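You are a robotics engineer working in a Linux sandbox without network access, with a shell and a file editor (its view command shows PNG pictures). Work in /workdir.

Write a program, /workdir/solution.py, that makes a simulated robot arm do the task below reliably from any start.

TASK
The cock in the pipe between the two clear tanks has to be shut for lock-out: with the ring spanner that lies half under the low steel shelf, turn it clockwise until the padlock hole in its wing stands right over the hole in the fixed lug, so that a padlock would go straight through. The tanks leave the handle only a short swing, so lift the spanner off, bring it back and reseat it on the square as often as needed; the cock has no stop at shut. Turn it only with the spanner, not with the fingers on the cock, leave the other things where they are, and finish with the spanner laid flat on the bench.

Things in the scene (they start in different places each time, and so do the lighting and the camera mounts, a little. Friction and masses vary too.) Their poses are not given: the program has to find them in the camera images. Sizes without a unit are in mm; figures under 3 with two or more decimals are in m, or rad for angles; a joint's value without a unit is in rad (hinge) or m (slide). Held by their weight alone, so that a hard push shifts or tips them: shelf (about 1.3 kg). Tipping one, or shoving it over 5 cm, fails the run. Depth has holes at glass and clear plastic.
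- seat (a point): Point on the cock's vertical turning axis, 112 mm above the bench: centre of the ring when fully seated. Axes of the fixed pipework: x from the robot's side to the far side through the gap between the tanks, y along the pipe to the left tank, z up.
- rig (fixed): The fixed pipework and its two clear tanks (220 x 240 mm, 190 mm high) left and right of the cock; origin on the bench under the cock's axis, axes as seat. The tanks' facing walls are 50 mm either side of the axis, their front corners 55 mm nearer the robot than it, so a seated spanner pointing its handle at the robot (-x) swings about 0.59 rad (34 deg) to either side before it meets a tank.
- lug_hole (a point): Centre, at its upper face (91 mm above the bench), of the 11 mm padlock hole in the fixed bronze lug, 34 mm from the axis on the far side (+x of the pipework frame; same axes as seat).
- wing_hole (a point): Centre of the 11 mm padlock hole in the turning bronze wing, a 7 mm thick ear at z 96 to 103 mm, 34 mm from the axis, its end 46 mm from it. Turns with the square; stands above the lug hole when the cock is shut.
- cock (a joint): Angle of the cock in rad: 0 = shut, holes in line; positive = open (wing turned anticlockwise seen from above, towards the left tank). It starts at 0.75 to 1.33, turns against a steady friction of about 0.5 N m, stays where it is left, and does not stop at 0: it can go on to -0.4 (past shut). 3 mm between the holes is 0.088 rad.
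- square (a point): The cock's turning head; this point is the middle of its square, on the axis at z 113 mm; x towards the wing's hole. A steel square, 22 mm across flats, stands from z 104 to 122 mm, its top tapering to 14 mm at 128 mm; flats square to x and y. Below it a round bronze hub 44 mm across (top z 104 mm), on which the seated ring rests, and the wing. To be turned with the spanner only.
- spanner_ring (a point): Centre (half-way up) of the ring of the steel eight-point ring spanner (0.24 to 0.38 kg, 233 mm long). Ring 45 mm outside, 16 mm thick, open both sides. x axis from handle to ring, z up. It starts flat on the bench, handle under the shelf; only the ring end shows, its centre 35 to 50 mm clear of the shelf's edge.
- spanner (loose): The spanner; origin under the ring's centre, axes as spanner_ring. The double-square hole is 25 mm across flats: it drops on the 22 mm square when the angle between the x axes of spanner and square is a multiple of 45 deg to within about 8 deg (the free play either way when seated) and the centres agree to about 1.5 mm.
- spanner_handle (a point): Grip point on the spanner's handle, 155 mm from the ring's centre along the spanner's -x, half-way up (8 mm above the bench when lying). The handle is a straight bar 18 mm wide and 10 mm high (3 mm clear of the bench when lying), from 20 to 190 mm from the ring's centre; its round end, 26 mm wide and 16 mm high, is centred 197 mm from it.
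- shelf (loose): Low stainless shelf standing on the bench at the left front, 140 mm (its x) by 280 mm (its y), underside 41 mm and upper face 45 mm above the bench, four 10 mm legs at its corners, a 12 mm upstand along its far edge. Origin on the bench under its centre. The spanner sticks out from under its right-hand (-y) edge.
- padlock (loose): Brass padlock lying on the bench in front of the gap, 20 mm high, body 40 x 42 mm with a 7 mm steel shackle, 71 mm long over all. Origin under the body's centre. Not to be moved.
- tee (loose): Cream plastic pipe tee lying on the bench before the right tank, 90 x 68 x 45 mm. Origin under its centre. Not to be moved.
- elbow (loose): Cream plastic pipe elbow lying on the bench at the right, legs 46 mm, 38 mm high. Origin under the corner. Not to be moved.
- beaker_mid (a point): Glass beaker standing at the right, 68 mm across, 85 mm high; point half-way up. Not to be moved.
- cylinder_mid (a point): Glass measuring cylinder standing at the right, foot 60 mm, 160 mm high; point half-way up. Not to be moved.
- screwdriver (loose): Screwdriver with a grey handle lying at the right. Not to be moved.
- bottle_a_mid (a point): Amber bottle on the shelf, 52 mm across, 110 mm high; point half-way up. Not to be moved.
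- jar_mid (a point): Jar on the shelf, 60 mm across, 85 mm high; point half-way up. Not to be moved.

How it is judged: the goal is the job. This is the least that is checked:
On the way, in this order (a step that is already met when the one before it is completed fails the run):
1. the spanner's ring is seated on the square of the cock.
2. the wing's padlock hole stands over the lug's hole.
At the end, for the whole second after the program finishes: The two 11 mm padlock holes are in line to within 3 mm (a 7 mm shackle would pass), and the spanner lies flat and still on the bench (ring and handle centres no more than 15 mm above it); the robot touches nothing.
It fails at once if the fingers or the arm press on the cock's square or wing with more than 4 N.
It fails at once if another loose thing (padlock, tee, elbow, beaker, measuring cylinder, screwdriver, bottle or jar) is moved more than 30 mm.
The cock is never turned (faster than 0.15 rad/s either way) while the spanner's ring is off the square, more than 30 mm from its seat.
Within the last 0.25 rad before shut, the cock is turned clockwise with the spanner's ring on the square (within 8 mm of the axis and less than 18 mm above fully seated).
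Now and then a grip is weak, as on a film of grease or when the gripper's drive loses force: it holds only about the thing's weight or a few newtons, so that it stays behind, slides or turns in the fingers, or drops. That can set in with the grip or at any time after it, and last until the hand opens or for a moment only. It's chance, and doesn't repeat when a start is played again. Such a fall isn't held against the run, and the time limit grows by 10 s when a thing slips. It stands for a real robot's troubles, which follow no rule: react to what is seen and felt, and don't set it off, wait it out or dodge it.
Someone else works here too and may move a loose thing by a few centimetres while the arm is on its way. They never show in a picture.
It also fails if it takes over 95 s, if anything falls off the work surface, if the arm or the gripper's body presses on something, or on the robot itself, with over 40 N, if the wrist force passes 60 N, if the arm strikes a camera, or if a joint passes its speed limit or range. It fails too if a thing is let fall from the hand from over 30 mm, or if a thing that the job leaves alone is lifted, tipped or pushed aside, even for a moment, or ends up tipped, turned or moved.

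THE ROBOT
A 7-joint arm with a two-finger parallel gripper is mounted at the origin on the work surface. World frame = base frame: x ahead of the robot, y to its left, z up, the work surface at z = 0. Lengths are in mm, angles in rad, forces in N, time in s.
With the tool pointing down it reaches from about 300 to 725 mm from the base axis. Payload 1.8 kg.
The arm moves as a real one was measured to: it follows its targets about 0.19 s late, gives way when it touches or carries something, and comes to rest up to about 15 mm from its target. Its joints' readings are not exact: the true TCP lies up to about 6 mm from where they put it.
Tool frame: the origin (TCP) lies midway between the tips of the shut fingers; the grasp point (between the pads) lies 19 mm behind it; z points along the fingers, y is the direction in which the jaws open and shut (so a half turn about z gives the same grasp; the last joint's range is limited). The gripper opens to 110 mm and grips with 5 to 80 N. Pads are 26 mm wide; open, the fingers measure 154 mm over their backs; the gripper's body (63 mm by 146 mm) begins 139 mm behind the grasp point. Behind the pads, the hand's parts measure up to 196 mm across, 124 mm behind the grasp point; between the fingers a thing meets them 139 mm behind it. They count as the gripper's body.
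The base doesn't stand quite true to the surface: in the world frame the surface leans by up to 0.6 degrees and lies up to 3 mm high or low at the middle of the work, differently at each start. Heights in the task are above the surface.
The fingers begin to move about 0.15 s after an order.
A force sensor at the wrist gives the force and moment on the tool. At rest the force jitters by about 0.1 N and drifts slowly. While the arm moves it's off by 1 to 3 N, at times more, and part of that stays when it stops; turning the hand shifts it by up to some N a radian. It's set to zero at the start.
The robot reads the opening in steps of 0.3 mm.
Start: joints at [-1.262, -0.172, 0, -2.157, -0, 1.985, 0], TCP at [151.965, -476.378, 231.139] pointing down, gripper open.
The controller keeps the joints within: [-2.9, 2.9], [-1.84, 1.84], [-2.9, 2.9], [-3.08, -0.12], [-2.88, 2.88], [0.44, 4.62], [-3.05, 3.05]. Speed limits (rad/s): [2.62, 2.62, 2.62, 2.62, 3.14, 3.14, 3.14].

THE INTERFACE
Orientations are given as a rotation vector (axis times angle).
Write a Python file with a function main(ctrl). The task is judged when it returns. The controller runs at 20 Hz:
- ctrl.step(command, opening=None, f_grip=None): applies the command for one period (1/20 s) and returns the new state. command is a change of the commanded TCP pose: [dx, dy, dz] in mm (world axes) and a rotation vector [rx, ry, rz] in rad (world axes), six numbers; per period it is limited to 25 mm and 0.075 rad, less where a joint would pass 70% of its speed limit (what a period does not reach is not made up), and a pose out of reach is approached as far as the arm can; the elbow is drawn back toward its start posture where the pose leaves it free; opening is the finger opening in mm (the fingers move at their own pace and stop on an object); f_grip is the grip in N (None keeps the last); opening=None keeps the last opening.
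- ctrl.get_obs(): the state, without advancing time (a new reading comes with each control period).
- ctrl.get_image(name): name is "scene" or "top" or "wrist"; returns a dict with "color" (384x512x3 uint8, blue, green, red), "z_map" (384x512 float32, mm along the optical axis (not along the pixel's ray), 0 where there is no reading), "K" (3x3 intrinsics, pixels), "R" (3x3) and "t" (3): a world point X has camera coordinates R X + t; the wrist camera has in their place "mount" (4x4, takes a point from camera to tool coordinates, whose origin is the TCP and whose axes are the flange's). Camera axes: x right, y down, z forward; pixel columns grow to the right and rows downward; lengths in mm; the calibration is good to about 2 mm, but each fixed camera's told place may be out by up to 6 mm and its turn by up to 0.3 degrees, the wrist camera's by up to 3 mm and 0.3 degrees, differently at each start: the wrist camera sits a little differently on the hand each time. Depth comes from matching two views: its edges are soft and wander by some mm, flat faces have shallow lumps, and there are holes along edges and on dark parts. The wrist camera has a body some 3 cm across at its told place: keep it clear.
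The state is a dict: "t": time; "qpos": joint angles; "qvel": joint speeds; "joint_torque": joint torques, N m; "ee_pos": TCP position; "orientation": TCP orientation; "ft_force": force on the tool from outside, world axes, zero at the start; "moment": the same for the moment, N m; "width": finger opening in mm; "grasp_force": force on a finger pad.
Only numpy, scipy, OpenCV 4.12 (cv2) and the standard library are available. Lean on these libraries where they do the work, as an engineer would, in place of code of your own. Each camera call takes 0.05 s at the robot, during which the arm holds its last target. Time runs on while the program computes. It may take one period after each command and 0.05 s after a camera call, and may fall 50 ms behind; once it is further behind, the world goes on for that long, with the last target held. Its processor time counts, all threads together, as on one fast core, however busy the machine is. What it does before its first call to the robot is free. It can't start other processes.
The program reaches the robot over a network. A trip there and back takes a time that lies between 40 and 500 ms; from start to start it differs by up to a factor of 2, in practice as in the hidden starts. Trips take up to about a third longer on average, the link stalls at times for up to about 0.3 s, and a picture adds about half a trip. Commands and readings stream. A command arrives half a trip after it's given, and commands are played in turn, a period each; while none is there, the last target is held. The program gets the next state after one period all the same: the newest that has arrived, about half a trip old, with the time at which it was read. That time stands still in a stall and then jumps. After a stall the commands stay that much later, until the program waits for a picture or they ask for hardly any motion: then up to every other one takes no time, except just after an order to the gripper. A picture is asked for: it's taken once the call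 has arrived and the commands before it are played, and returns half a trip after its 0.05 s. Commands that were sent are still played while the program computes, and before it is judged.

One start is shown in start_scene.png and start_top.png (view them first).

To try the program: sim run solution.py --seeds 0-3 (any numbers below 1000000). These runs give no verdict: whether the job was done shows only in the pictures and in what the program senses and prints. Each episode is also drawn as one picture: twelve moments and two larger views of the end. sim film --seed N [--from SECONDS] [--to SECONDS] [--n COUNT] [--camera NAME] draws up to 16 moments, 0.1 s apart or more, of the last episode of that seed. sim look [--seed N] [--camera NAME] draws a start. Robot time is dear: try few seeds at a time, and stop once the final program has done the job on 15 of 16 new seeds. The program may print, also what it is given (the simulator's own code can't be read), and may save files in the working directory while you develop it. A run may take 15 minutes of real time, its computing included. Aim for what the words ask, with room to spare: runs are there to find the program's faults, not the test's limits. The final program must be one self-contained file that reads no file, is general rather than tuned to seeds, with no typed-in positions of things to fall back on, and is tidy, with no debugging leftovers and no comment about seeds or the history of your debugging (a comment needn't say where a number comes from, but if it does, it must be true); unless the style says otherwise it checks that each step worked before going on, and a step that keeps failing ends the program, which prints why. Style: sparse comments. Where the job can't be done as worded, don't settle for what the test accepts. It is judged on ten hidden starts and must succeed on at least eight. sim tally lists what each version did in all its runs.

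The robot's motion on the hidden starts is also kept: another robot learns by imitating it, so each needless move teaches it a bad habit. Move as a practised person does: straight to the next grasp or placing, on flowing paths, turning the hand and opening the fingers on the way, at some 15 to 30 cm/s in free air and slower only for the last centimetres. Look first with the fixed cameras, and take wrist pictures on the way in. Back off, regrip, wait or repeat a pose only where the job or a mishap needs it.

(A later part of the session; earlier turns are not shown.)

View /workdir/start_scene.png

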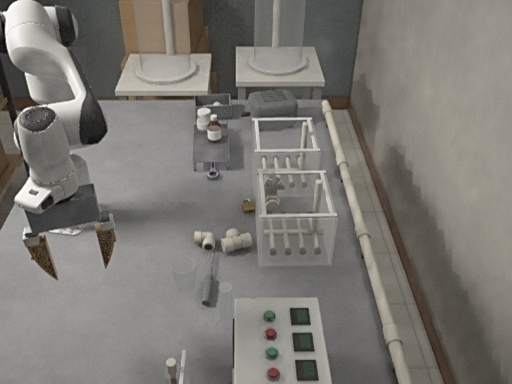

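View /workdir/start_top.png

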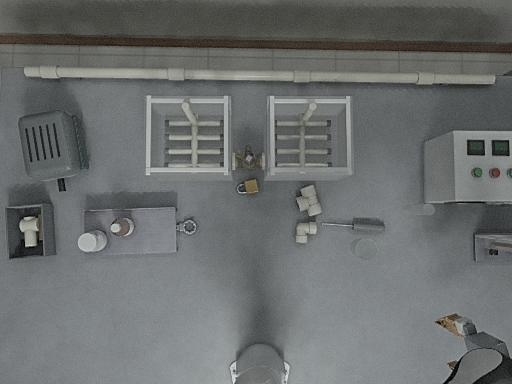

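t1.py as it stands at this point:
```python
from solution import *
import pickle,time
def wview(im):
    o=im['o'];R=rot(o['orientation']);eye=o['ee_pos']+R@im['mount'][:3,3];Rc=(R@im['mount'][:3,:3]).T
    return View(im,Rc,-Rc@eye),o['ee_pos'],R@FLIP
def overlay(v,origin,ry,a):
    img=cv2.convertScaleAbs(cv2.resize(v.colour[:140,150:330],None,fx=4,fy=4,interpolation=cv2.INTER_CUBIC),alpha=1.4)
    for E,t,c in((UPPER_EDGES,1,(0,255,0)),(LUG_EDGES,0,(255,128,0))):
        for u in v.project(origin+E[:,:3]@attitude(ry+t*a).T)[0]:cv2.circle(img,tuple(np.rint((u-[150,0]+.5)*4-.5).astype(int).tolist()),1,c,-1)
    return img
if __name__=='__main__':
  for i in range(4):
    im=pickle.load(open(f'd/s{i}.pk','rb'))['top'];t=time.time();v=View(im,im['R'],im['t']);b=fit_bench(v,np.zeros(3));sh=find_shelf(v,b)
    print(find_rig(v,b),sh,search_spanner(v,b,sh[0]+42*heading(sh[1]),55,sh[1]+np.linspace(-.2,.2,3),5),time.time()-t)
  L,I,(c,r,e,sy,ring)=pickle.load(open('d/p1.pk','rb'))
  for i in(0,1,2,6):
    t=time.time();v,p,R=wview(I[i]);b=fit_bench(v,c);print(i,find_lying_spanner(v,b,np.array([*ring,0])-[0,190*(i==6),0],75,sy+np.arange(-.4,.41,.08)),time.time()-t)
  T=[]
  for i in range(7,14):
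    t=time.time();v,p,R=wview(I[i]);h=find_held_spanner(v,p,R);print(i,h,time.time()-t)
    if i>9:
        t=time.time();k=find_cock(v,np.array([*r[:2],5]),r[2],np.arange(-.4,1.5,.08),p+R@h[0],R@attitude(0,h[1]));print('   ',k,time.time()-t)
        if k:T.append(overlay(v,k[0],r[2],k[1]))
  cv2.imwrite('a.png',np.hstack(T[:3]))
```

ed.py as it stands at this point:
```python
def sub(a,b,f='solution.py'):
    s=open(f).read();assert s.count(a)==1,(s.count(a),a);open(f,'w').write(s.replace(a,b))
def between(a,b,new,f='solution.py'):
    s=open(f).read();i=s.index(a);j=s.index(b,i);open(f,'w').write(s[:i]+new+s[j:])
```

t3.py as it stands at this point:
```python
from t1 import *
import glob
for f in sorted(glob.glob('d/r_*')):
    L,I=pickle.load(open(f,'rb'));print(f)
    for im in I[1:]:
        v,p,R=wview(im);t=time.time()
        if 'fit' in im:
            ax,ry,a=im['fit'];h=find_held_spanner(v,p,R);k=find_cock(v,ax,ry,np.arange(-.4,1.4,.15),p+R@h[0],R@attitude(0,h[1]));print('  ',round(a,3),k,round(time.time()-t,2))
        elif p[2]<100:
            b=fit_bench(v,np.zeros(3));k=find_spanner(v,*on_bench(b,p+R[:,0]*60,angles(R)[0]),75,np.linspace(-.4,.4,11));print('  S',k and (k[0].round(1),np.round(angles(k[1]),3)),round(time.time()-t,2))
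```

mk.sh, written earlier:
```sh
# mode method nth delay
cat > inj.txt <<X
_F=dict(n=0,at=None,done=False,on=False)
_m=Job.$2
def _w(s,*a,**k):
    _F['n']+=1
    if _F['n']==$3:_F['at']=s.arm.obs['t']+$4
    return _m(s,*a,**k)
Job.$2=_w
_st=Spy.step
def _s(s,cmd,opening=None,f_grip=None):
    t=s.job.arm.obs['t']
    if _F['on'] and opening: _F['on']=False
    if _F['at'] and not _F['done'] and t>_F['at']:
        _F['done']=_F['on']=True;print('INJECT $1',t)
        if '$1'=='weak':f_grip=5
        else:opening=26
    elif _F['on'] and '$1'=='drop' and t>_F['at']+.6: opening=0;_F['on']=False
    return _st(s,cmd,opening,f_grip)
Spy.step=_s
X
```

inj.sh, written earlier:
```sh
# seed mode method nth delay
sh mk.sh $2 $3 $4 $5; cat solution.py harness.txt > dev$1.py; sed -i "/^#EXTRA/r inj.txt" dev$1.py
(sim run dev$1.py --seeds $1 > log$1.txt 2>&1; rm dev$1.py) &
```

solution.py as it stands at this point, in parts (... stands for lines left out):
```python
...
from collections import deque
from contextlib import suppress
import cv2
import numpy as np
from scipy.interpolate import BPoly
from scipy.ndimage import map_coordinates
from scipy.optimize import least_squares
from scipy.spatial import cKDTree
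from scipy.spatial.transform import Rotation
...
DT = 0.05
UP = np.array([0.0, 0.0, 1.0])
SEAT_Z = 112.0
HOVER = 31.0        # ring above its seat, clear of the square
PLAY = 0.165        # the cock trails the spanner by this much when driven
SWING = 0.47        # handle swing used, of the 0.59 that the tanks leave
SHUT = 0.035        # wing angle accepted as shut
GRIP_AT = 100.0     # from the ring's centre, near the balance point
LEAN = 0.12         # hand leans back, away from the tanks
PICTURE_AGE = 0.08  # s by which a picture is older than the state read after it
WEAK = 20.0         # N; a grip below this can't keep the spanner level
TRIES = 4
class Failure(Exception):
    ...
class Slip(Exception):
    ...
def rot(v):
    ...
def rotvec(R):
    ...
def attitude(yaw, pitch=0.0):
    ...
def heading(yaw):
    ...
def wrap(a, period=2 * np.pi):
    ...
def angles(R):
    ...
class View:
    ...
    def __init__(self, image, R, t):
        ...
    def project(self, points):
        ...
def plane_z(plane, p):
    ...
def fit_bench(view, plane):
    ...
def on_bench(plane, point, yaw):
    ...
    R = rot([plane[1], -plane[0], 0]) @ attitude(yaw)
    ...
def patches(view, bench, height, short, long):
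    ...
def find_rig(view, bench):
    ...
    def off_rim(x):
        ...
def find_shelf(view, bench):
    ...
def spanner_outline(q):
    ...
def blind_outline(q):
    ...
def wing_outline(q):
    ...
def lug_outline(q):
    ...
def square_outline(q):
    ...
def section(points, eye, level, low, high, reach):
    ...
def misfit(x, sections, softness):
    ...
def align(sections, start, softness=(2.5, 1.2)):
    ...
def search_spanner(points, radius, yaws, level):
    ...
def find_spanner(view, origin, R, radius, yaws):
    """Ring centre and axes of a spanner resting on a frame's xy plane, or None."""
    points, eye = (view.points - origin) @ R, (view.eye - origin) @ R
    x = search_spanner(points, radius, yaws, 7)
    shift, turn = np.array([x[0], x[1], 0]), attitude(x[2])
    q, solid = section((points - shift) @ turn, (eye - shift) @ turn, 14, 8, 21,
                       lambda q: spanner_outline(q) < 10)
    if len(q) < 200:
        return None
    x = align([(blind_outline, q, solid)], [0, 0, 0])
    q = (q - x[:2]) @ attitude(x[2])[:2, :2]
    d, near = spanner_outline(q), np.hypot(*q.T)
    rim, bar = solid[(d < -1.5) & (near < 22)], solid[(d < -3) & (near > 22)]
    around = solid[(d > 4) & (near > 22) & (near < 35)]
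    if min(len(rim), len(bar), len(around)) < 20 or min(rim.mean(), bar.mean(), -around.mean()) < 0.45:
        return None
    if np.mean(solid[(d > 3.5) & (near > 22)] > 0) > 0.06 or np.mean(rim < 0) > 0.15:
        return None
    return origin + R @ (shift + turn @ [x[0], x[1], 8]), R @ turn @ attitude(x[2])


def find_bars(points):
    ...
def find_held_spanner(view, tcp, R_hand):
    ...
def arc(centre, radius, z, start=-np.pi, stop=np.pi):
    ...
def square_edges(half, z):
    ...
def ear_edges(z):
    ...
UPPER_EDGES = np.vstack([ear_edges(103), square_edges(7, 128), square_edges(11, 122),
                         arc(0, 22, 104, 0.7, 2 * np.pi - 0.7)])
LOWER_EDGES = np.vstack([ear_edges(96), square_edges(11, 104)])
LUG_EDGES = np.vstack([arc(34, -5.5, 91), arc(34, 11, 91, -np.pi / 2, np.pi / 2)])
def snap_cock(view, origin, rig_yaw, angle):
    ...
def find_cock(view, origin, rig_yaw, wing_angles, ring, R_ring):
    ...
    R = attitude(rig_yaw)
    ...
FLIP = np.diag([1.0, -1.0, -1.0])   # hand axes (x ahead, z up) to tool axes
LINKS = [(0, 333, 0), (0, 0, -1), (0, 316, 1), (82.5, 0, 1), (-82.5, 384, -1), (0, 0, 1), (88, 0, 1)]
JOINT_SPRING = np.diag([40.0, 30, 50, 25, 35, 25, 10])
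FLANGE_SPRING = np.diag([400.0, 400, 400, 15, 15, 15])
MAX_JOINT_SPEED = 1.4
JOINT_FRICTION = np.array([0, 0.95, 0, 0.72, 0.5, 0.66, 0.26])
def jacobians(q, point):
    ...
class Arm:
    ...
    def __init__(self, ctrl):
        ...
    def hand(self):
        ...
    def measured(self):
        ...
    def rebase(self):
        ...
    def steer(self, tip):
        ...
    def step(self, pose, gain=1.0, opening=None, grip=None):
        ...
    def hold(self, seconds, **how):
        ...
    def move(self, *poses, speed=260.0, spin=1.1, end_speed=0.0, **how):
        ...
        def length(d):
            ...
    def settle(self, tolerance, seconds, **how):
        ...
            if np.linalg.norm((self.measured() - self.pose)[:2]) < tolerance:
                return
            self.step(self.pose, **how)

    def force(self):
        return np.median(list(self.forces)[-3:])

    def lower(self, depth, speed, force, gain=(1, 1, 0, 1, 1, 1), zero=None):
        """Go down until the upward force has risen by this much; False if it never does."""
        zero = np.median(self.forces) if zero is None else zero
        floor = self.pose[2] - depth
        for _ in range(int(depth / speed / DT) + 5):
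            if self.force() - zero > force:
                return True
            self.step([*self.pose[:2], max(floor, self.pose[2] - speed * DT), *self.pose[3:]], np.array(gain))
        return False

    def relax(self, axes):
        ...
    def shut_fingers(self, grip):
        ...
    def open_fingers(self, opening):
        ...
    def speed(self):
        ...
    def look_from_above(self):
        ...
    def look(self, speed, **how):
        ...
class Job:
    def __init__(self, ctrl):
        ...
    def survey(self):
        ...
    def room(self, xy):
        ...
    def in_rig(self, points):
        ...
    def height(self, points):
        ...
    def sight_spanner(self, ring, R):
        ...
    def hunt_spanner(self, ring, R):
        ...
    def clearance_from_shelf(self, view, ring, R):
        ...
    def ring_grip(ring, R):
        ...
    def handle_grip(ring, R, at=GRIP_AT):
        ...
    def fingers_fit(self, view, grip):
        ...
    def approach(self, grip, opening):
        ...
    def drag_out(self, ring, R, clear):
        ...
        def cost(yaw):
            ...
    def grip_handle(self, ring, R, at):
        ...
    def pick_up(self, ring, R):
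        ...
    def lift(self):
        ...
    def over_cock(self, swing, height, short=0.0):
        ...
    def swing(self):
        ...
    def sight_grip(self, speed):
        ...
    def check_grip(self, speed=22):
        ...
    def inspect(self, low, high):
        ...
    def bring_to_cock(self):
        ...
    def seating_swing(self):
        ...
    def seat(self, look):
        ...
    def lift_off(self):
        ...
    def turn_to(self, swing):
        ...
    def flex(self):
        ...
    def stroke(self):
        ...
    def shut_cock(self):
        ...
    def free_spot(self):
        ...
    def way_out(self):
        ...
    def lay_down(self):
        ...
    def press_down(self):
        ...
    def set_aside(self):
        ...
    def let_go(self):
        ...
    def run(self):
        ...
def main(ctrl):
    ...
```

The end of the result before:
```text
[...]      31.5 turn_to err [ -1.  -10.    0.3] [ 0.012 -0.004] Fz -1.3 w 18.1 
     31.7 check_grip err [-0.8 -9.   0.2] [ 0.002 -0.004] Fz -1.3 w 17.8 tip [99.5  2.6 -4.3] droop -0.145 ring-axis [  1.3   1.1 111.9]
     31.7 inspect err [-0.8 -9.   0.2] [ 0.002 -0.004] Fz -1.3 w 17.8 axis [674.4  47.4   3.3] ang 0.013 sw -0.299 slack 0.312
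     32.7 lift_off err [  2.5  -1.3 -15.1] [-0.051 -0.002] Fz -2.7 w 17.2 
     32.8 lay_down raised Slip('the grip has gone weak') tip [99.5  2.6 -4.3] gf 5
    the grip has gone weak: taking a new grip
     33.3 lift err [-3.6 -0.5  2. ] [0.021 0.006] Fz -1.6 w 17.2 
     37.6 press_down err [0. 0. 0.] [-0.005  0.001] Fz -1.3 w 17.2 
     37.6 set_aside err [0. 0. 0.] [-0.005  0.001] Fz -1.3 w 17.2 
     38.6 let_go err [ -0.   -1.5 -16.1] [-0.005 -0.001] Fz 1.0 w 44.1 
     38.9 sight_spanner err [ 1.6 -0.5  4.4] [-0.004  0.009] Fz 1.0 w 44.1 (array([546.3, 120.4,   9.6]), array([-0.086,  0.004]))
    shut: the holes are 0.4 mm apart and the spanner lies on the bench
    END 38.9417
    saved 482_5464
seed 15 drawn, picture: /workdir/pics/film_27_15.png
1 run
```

```bash
cd /workdir; cat > t6.py <<'E'
from t1 import *
L,I=pickle.load(open('d/r_314_5578.pk','rb'));T=[]
for im in I[1:]:
    if 15.5<im['o']['t']<17.6:
        v,p,R=wview(im);b=fit_bench(v,np.zeros(3));h=v.grid[...,2]-plane_z(b,v.grid);c=cv2.applyColorMap(np.clip(h/50*255,0,255).astype('u1'),cv2.COLORMAP_TURBO);c[~v.valid]=0
        T.append(np.hstack([v.colour,c]));print(b,find_spanner(v,*on_bench(b,np.array([560,50,0]),.1),75,np.linspace(-.4,.4,11)))
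cv2.imwrite('a.png',np.vstack(T))
E
python3 t6.py
```

View /workdir/a.png

```text
[ 0.01410343 -0.01284552 -0.62523702] (array([564.99563227,  49.29093817,  14.71143706]), array([[ 0.99073928, -0.13504368, -0.01410257],
       [ 0.13522547,  0.99073159,  0.01284474],
       [ 0.01223726, -0.01463282,  0.99981805]]))
[ 0.01322188 -0.01105814 -1.83147708] None
```

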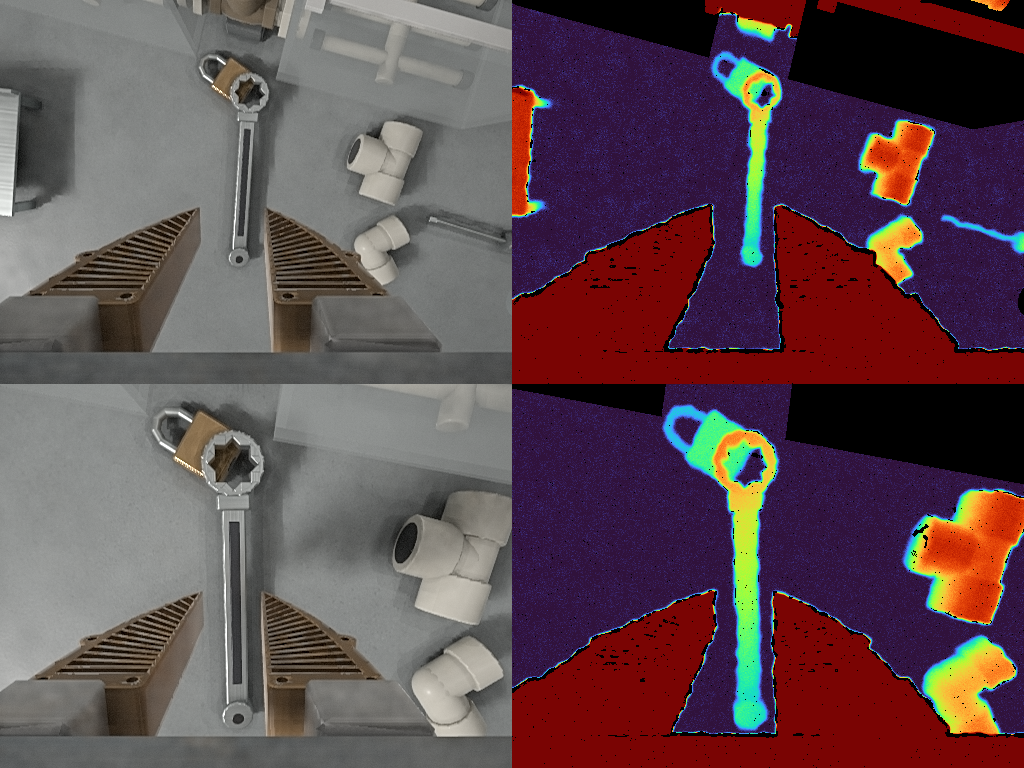

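```bash
cd /workdir; cat > e8.py <<'E'
from ed import *
sub('''    return origin + R @ (shift + turn @ [x[0], x[1], 8]), R @ turn @ attitude(x[2])''','''    ring = shift + turn @ [x[0], x[1], 8]
    top = points[(abs(np.hypot(*(points - ring)[:, :2].T) - 19) < 2.5) & (abs(points[:, 2] - 25) < 17), 2]
    if len(top) < 20 or np.median(top) > 20:
        return None
    return origin + R @ ring, R @ turn @ attitude(x[2])''')
sub('''        for _ in range(int(depth / speed / DT) + 5):
            if self.force() - zero > force:
                return True
''','''        for _ in range(int(depth / speed / DT) + 18):
            if self.force() - zero > force:
                return True
            if self.pose[2] == floor and self.measured()[2] < floor + 4:
                break
''')
sub('''gain=(1, 1, 0, 1, 1, 1), zero=None):''','''gain=(1, 1, 0, 1, 1, 1)):''')
sub('''        zero = np.median(self.forces) if zero is None else zero
        floor = self.pose[2] - depth''','''        zero, floor = np.median(self.forces), self.pose[2] - depth''')
E
python3 e8.py; python3 t6.py;  OMP_NUM_THREADS=1 python3 t3.py 2>&1| grep -E 'S None|pk|Err' | tr '\n' ' '
sed -i 's/opening=26/opening=34/' mk.sh
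. ./inj.sh 16 drop lift_off 1 0.1; . ./inj.sh 17 drop stroke 2 0.01; . ./inj.sh 18 drop seat 2 0.7;  . ./inj.sh 19 drop lift_off 2 0.5; wait
for s in 16 17 18 19; do awk '/INJECT/{p=1} NR<3||p' log$s.txt | grep -vE 'clearance|settle err| seat err|lay_down err|check_grip err|turn_to'; done
```

```text
[ 0.01410343 -0.01284552 -0.62523702] None
[ 0.01322188 -0.01105814 -1.83147708] None
d/r_142_5344.pk   S None 0.12 d/r_223_5344.pk   S None 0.1 d/r_224_5630.pk d/r_314_5578.pk   S None 0.06   S None 0.08   S None 0.04 d/r_349_5602.pk d/r_393_5560.pk   S None 0.1 d/r_422_5472.pk   S None 0.06   S None 0.05   S None 0.05   S None 0.05 d/r_448_5394.pk d/r_449_5628.pk   S None 0.08   S None 0.05 d/r_482_5464.pk   S None 0.11 d/r_500_5551.pk   S None 0.13 d/r_534_5657.pk   S None 0.14 d/r_568_5545.pk   S None 0.09 d/r_568_5556.pk d/r_94_5559.pk   S None 0.08 seed 16: ran (42.73 s, 1.29 s of it while the program computed)
  peaks (forces smoothed over 0.04 s; joint_speed as a share of its limit): {'wrist_N': 7.8, 'joint_speed': 0.65}
    INJECT drop 19.325
     20.1 lift_off err [ 7.1 -2.8 -4.7] [-0.048  0.01 ] Fz -0.2 w 33.9 
     20.1 seat raised Slip('the grip has gone weak') tip [98.6 -0.2 -3.6] gf 0
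    the grip has gone weak: taking a new grip
     20.2 set_aside raised Slip('the spanner has left the fingers') tip [98.6 -0.2 -3.6] gf 0
     21.3 let_go err [  0.9  -0.1 -14.1] [-0.006 -0.001] Fz 1.0 w 44.1 
     21.6 sight_spanner err [1.  0.5 2.9] [-0.005  0.005] Fz 0.9 w 44.1 (array([663.9, -22. , 130.3]), array([-0.248,  0.594]))
     23.3 sight_spanner err [-10.8   0.1  -5.4] [-0.005 -0.014] Fz 0.7 w 40.0 (array([661.6, -17.2, 128.5]), array([-0.249,  0.58 ]))
     25.2 lower err [ 0.4 -0.8  3.7] [-0. -0.] Fz 1.8 w 35.9 False z-bench 62.4 gf 0
     25.7 shut_fingers err [ 1.1 -0.5 -2.8] [-0.001  0.   ] Fz 1.5 w 14.6 14.6 z-bench 59.6 gf 80
     25.7 grip_handle err [-0.  -0.1 -2.8] [-0.001  0.   ] Fz 1.5 w 14.6 
     27.2 lift err [-3.   1.6 -8.4] [-0.004  0.381] Fz -2.2 w 14.6 
     28.9 inspect err [ 0.4 -4.7  8. ] [-0.002 -0.042] Fz -2.9 w 14.6 axis [666.1 -25.9   7.7] ang 0.438 sw 0.298 slack 0.140
     31.5 lower err [-1.5  0.4  2.5] [ 0.001 -0.001] Fz -2.5 w 14.6 False z-bench 106.9 gf 80
     33.8 inspect err [0.6 0.7 0.6] [0.009 0.005] Fz -5.7 w 14.6 axis [666.1 -25.9   7.7] ang 0.019 sw -0.194 slack 0.213
     34.7 lift_off err [ -0.4   0.5 -14.8] [-0.046  0.001] Fz -3.4 w 14.6 
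     37.1 lower err [-0.7 -0.5 10.3] [-0.004  0.003] Fz 0.9 w 14.6 True z-bench 0.4 gf 80
     38.1 let_go err [  4.1  -1.1 -26.8] [-0.003 -0.002] Fz 0.1 w 44.1 
     38.7 sight_spanner err [ 5.5 -1.5  4.5] [0.    0.004] Fz 0.7 w 44.1 (array([520. ,  37.2,  13.4]), array([-0.037,  0.004]))
    shut: the holes are 0.6 mm apart and the spanner lies on the bench
    END 38.725
    saved 617_5658
seed 16 drawn, picture: /workdir/pics/film_29_16.png
1 run
seed 17: ran (54.74 s, 1.67 s of it while the program computed)
  peaks (forces smoothed over 0.04 s; joint_speed as a share of its limit): {'wrist_N': 9.56, 'joint_speed': 0.56}
    INJECT drop 23.0833
    the spanner has left the fingers: taking a new grip
     25.1 let_go err [  2.4   2.5 -14.9] [-0.001  0.002] Fz -0.3 w 44.1 
     25.4 sight_spanner err [2.  1.9 3.9] [-0.001  0.007] Fz 1.2 w 44.1 (array([681.4, -75.4, 129.7]), array([0.467, 0.601]))
     27.6 sight_spanner err [-6.  -3.5 -4.3] [-0.002 -0.017] Fz -1.1 w 40.0 (array([678.6, -74.8, 127.9]), array([0.473, 0.579]))
     29.6 lower err [0.2 0.1 3. ] [0.001 0.001] Fz -0.3 w 35.9 False z-bench 50.8 gf 0
     30.0 shut_fingers err [ 0.7 -0.4 -2.9] [ 0. -0.] Fz -0.6 w 14.6 14.6 z-bench 47.9 gf 80
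     30.0 grip_handle err [-0.   0.  -2.9] [ 0. -0.] Fz -0.6 w 14.6 
     31.6 lift err [-8.2  5.6  4.9] [0.042 0.125] Fz -3.5 w 14.6 
     31.7 check_grip raised Slip('the spanner does not lie right in the fingers') tip [119.3   0.2   3.2] gf 80
    the spanner does not lie right in the fingers: taking a new grip
     35.9 press_down err [0. 0. 0.] [-0.005 -0.   ] Fz -2.0 w 14.6 
     35.9 set_aside err [0. 0. 0.] [-0.005 -0.   ] Fz -2.0 w 14.6 
     37.0 let_go err [  2.3  -0.8 -14.2] [-0.007 -0.002] Fz 0.1 w 44.1 
     37.3 sight_spanner err [ 4.3 -0.2  6.9] [-0.005  0.01 ] Fz 1.0 w 44.1 (array([539. ,  -2.5,  13.3]), array([0.161, 0.008]))
     39.1 lower err [1.2 0.2 6.2] [ 0.001 -0.   ] Fz 4.5 w 40.0 True z-bench -2.8 gf 5
     39.6 shut_fingers err [2.8 0.  0.8] [0.    0.005] Fz 1.9 w 14.6 14.6 z-bench -2.0 gf 81
     39.6 grip_handle err [-0.   0.   1.2] [0.    0.005] Fz 1.9 w 14.6 
     40.2 lift err [ -1.4   2.7 -46. ] [ 0.003 -0.009] Fz -5.2 w 14.6 
     42.0 inspect err [ 0.3 -0.3 -5.5] [ 0.001 -0.007] Fz -3.9 w 14.6 axis [684.9 -74.6   6.8] ang 0.481 sw 0.301 slack 0.180
     43.9 lower err [-0.7  0.8  2.2] [ 0.001 -0.002] Fz -3.3 w 14.6 False z-bench 104.8 gf 80
     46.0 inspect err [ 0.5 -1.2 -1. ] [ 0.009 -0.001] Fz -4.1 w 14.6 axis [684.9 -74.6   6.8] ang 0.022 sw -0.181 slack 0.203
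     46.9 lift_off err [ -0.3  -0.7 -15.6] [-0.042 -0.   ] Fz -4.6 w 14.6 
     49.5 lower err [ 1.9  0.5 11.5] [-0.002  0.004] Fz 0.3 w 14.6 True z-bench -1.4 gf 81
     50.5 let_go err [  2.9  -1.8 -17.9] [-0.001 -0.008] Fz -0.4 w 44.1 
     50.8 sight_spanner err [ 4.2 -1.7  4.6] [-0.     0.007] Fz 0.9 w 44.1 (array([542. ,   2.9,  13.4]), array([-0.026,  0.008]))
    shut: the holes are 0.8 mm apart and the spanner lies on the bench
    END 50.8333
    saved 519_5426
seed 17 drawn, picture: /workdir/pics/film_28_17.png
1 run
seed 18: ran (59.64 s, 1.84 s of it while the program computed)
  peaks (forces smoothed over 0.04 s; joint_speed as a share of its limit): {'wrist_N': 10.63, 'joint_speed': 0.67}
    INJECT drop 21.575
     22.0 seat raised Slip('the grip has gone weak') tip [98.5 -1.4 -1.8] gf 0
    the grip has gone weak: taking a new grip
     22.5 set_aside raised Slip('the spanner has left the fingers') tip [98.5 -1.4 -1.8] gf 0
     23.6 let_go err [  0.8   2.8 -17.3] [-0.001  0.001] Fz 1.0 w 44.1 
     23.9 sight_spanner err [1.1 1.9 1.2] [-0.     0.008] Fz 1.2 w 44.1 (array([650.4,  21.3, 135.2]), array([0.303, 0.621]))
     25.7 sight_spanner err [-8.2 -1.7 -6.3] [ 0.002 -0.013] Fz -1.4 w 40.0 (array([649.6,  22.4, 132.7]), array([0.308, 0.6  ]))
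     27.6 lower err [ 0.7 -0.7  3.2] [ 0.001 -0.001] Fz -0.6 w 35.9 False z-bench 61.8 gf 0
     28.0 shut_fingers err [ 0.8  0.5 -3.5] [ 0.002 -0.001] Fz 1.4 w 14.6 14.6 z-bench 58.4 gf 80
     28.0 grip_handle err [-0.   0.1 -3.5] [ 0.002 -0.001] Fz 1.4 w 14.6 
     28.7 lift raised Slip('the spanner has left the fingers') tip [100.1   0.    6. ] gf 0
    the spanner has left the fingers: taking a new grip
     29.9 let_go err [ -8.5   8.3 -20.6] [0.002 0.053] Fz -1.3 w 44.1 
     30.3 sight_spanner err [-2.7  3.8 14.4] [-0.005 -0.006] Fz 1.0 w 44.1 (array([651.6,  21.7, 131.3]), array([0.392, 0.591]))
     31.8 sight_spanner err [-6.8 -2.4  0.2] [-0.005 -0.02 ] Fz -0.2 w 40.0 (array([649.5,  22.1, 130.1]), array([0.389, 0.588]))
     33.8 lower err [0.4 0.6 3.1] [ 0. -0.] Fz -0.4 w 35.9 False z-bench 50.5 gf 0
     34.3 shut_fingers err [ 0.7  0.8 -3.1] [0. 0.] Fz 0.4 w 9.9 9.927999999999999 z-bench 47.4 gf 80
     34.3 grip_handle err [-0.   0.  -3.1] [0. 0.] Fz 0.4 w 9.9 
     35.9 lift err [-3.4  3.2 -4.2] [0.091 0.32 ] Fz -3.8 w 9.6 
     36.0 check_grip raised Slip('the spanner does not lie right in the fingers') tip [118.1   0.9  -1.1] gf 80
    the spanner does not lie right in the fingers: taking a new grip
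     40.4 press_down err [0. 0. 0.] [-0.031 -0.036] Fz -1.1 w 9.1 
     40.4 set_aside err [0. 0. 0.] [-0.031 -0.036] Fz -1.1 w 9.1 
     41.5 let_go err [ -2.3  -5.5 -10.1] [-0.018 -0.036] Fz 0.5 w 44.1 
     41.8 sight_spanner err [ 1.5 -4.  11.5] [-0.012 -0.011] Fz 0.6 w 44.1 (array([493.2,  -8.6,  15.1]), array([0.089, 0.013]))
     43.8 lower err [-0.6  0.5  4.4] [ 0.003 -0.001] Fz 2.6 w 40.0 True z-bench -4.5 gf 3
     44.2 shut_fingers err [1.9 0.4 1. ] [0.002 0.002] Fz -0.4 w 9.9 9.927999999999999 z-bench -3.6 gf 80
     44.2 grip_handle err [-0.   0.2  1.2] [0.002 0.002] Fz -0.4 w 9.9 
     44.8 lift err [  2.1   3.2 -42.8] [ 0.003 -0.009] Fz -4.0 w 9.9 
     46.6 inspect err [ 3.2 -2.8 -2.1] [-0.    -0.009] Fz -3.5 w 9.9 axis [654.3  26.3  10.4] ang 0.475 sw 0.300 slack 0.175
     48.5 lower err [-0.4  0.1  2.8] [ 0.    -0.004] Fz -3.1 w 9.9 False z-bench 105.9 gf 80
     50.6 inspect err [-1.7 -3.4 -1.4] [ 0.006 -0.008] Fz -3.1 w 9.9 axis [654.3  26.3  10.4] ang 0.031 sw -0.231 slack 0.263
     51.7 lift_off err [  0.7  -0.7 -15.4] [-0.045 -0.006] Fz -4.1 w 9.9 
     54.2 lower err [ 0.7  1.6 11.2] [-0.001  0.002] Fz 6.3 w 9.9 True z-bench -3.9 gf 82
     55.3 let_go err [  2.5  -0.4 -19.6] [-0.003 -0.014] Fz -0.5 w 44.1 
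     55.6 sight_spanner err [ 4.6 -0.3  3.7] [-0.003  0.006] Fz 0.4 w 44.1 (array([501.8, -35.4,  14.9]), array([-0.077,  0.014]))
    shut: the holes are 1.1 mm apart and the spanner lies on the bench
    END 55.5917
    saved 425_5370
seed 18 drawn, picture: /workdir/pics/film_30_18.png
1 run
seed 19: ran (33.72 s, 1.52 s of it while the program computed)
  peaks (forces smoothed over 0.04 s; joint_speed as a share of its limit): {'wrist_N': 6.83, 'joint_speed': 0.43}
    INJECT drop 23.55
     23.9 seat raised Slip('the grip has gone weak') tip [98.5  0.5 -7. ] gf 0
    the grip has gone weak: taking a new grip
     24.6 set_aside raised Slip('the spanner has left the fingers') tip [98.5  0.5 -7. ] gf 0
     25.6 let_go err [  1.8   2.1 -19.5] [ 0.001 -0.002] Fz -0.6 w 44.1 
     26.0 sight_spanner err [2.  1.6 1.2] [0.001 0.007] Fz 0.9 w 44.1 None
     27.8 sight_spanner err [ 2.3  0.8 -7.2] [ 0.001 -0.006] Fz -1.0 w 99.9 None
     29.9 sight_spanner err [-2.6 -3.2 -0.2] [0.004 0.007] Fz -0.8 w 99.9 None
    stopped: the spanner is not to be seen
    END 29.85
    saved 305_5670
seed 19 drawn, picture: /workdir/pics/film_31_19.png
1 run
```

```bash
cd /workdir; sed -n 12,45p log19.txt; python3 plot.py 305_5670 >/dev/null; grep -h "lower err" log*.txt | grep -v "z-bench [-0-9]\.\|z-bench -" | awk '{print}' | tail -30
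```

View /workdir/a.png

View /workdir/b.png

```text
     11.4 shut_fingers err [2.2 0.6 0.3] [0.    0.001] Fz 2.1 w 14.6 14.6 z-bench 2.0 gf 82
     11.4 grip_handle err [0.1 0.  0.4] [0.    0.001] Fz 2.1 w 14.6 
     11.9 lift err [ -0.2  -2.5 -44.2] [-0.002  0.009] Fz -4.9 w 14.6 
     12.1 check_grip err [  3.1  -2.4 -17.8] [-0.003  0.013] Fz -4.9 w 14.6 tip [98.6  0.5 -6.9] droop -0.143 ring-axis [-205.    -3.9   32.8]
     14.9 check_grip err [ 0.9  2.1 -1.8] [ 0.003 -0.005] Fz -3.5 w 14.6 tip [98.3  0.5 -7. ] droop -0.144 ring-axis [-27.3  -0.1 146.4]
     14.9 inspect err [ 0.9  2.1 -1.8] [ 0.003 -0.005] Fz -3.5 w 14.6 axis [659.3  66.    3.5] ang 0.926 sw 0.303 slack -0.163
     16.1 settle err [ 0.1  1.8 -0.8] [ 0.009 -0.001] Fz -3.6 w 14.6 
     17.0 lower err [-0.1 -0.1  2.6] [-0.003 -0.   ] Fz -3.6 w 14.6 False z-bench 110.7 gf 80
     17.0 seat err [0.  0.  2.6] [-0.003 -0.   ] Fz -3.6 w 14.6 
     18.9 turn_to err [-0.3  0.4 -1.7] [ 0.011 -0.009] Fz -3.3 w 14.6 
     19.1 check_grip err [-0.3  0.4 -1.6] [ 0.008 -0.008] Fz -3.3 w 14.6 tip [98.5  0.5 -6.4] droop -0.135 ring-axis [  0.5   1.5 112. ]
     19.1 inspect err [-0.3  0.4 -1.6] [ 0.008 -0.008] Fz -3.3 w 14.6 axis [659.3  66.    3.5] ang 0.465 sw -0.500 slack 0.180
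     20.0 lift_off err [  1.2   0.5 -15.8] [-0.038 -0.005] Fz -3.7 w 14.6 
     21.7 check_grip err [-4.  -0.5  0.7] [-0.009  0.005] Fz -3.5 w 14.6 tip [98.5  0.5 -7. ] droop -0.143 ring-axis [ -3.8  -1.1 141. ]
     22.4 settle err [-1.2 -0.3 -1.8] [-0.002 -0.004] Fz -3.5 w 14.6 
     23.0 lower err [ 2.3 -0.4 11.3] [ 0.001 -0.004] Fz -0.0 w 14.6 True z-bench 124.7 gf 80
     23.6 lift_off err [ -0.5   0.2 -14.2] [ 0.004 -0.007] Fz -4.2 w 14.6 
    INJECT drop 23.55
     23.9 seat raised Slip('the grip has gone weak') tip [98.5  0.5 -7. ] gf 0
    the grip has gone weak: taking a new grip
     24.6 set_aside raised Slip('the spanner has left the fingers') tip [98.5  0.5 -7. ] gf 0
     25.6 let_go err [  1.8   2.1 -19.5] [ 0.001 -0.002] Fz -0.6 w 44.1 
     26.0 sight_spanner err [2.  1.6 1.2] [0.001 0.007] Fz 0.9 w 44.1 None
     27.8 sight_spanner err [ 2.3  0.8 -7.2] [ 0.001 -0.006] Fz -1.0 w 99.9 None
     29.9 sight_spanner err [-2.6 -3.2 -0.2] [0.004 0.007] Fz -0.8 w 99.9 None
    stopped: the spanner is not to be seen
    END 29.85
    saved 305_5670
seed 19 drawn, picture: /workdir/pics/film_31_19.png
1 run
     17.8 lower err [-0.7  0.9  1.2] [ 0.001 -0.002] Fz -2.0 w 9.9 False z-bench 106.0 gf 80
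     24.3 lower err [-0.8  1.1  0.4] [ 0.001 -0.002] Fz -2.0 w 9.9 False z-bench 104.2 gf 80
     17.4 lower err [-0.7  0.7  1.5] [ 0.001 -0.002] Fz -2.8 w 14.6 False z-bench 103.7 gf 80
     23.6 lower err [-0.6  1.   1. ] [ 0.    -0.002] Fz -1.9 w 14.6 False z-bench 102.1 gf 80
     17.1 lower err [-1.4  0.5  2.6] [-0.    -0.001] Fz -2.9 w 9.3 False z-bench 110.9 gf 80
     23.5 lower err [-0.4  0.7  1.4] [ 0.002 -0.003] Fz -2.8 w 9.3 False z-bench 109.0 gf 80
     17.1 lower err [-0.9  0.4  1. ] [ 0.001 -0.003] Fz -2.2 w 14.6 False z-bench 108.9 gf 80
     23.6 lower err [-0.5  1.   0.7] [-0.    -0.002] Fz -2.4 w 14.6 False z-bench 107.7 gf 80
     25.7 lower err [-1.   0.1  3.5] [-0.001 -0.   ] Fz -2.6 w 9.9 False z-bench 105.5 gf 80
     31.7 lower err [-0.3 -0.9  2.3] [-0.001 -0.001] Fz -2.3 w 9.9 False z-bench 103.0 gf 80
     17.2 lower err [-1.8 -0.1  1.2] [-0.    -0.005] Fz -3.3 w 14.6 False z-bench 106.6 gf 80
     23.1 lower err [-0.8  0.6  7.6] [ 0.001 -0.001] Fz -3.9 w 14.6 False z-bench 114.5 gf 79
     27.6 lower err [-0.9  0.1  0.6] [ 0.001 -0.003] Fz -3.0 w 14.6 False z-bench 107.9 gf 79
     18.1 lower err [-1.5  0.2  1.2] [ 0.    -0.002] Fz -3.4 w 9.9 False z-bench 105.7 gf 80
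     24.5 lower err [-1.2  0.8  1.6] [ 0.    -0.001] Fz -3.1 w 9.9 False z-bench 104.8 gf 80
     22.4 lower err [-0.2  0.3  0.8] [ 0.001 -0.004] Fz -2.0 w 9.9 False z-bench 104.5 gf 80
     28.9 lower err [-1.2  0.7  0.1] [ 0.001 -0.006] Fz -2.1 w 9.9 False z-bench 103.3 gf 80
     16.6 lower err [-0.6  0.5  3.7] [ 0.001 -0.006] Fz -2.8 w 14.6 False z-bench 107.4 gf 80
     25.2 lower err [ 0.4 -0.8  3.7] [-0. -0.] Fz 1.8 w 35.9 False z-bench 62.4 gf 0
     31.5 lower err [-1.5  0.4  2.5] [ 0.001 -0.001] Fz -2.5 w 14.6 False z-bench 106.9 gf 80
     17.5 lower err [-1.4 -0.   2.6] [ 0.003 -0.003] Fz -3.8 w 14.6 False z-bench 105.4 gf 80
     23.0 lower err [-0.2  0.6  2.4] [-0.    -0.003] Fz -3.8 w 14.6 False z-bench 104.4 gf 80
     29.6 lower err [0.2 0.1 3. ] [0.001 0.001] Fz -0.3 w 35.9 False z-bench 50.8 gf 0
     43.9 lower err [-0.7  0.8  2.2] [ 0.001 -0.002] Fz -3.3 w 14.6 False z-bench 104.8 gf 80
     17.2 lower err [-0.8 -0.1  3.5] [ 0.    -0.002] Fz -3.2 w 14.6 False z-bench 106.1 gf 80
     27.6 lower err [ 0.7 -0.7  3.2] [ 0.001 -0.001] Fz -0.6 w 35.9 False z-bench 61.8 gf 0
     33.8 lower err [0.4 0.6 3.1] [ 0. -0.] Fz -0.4 w 35.9 False z-bench 50.5 gf 0
     48.5 lower err [-0.4  0.1  2.8] [ 0.    -0.004] Fz -3.1 w 9.9 False z-bench 105.9 gf 80
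     17.0 lower err [-0.1 -0.1  2.6] [-0.003 -0.   ] Fz -3.6 w 14.6 False z-bench 110.7 gf 80
     23.0 lower err [ 2.3 -0.4 11.3] [ 0.001 -0.004] Fz -0.0 w 14.6 True z-bench 124.7 gf 80
```

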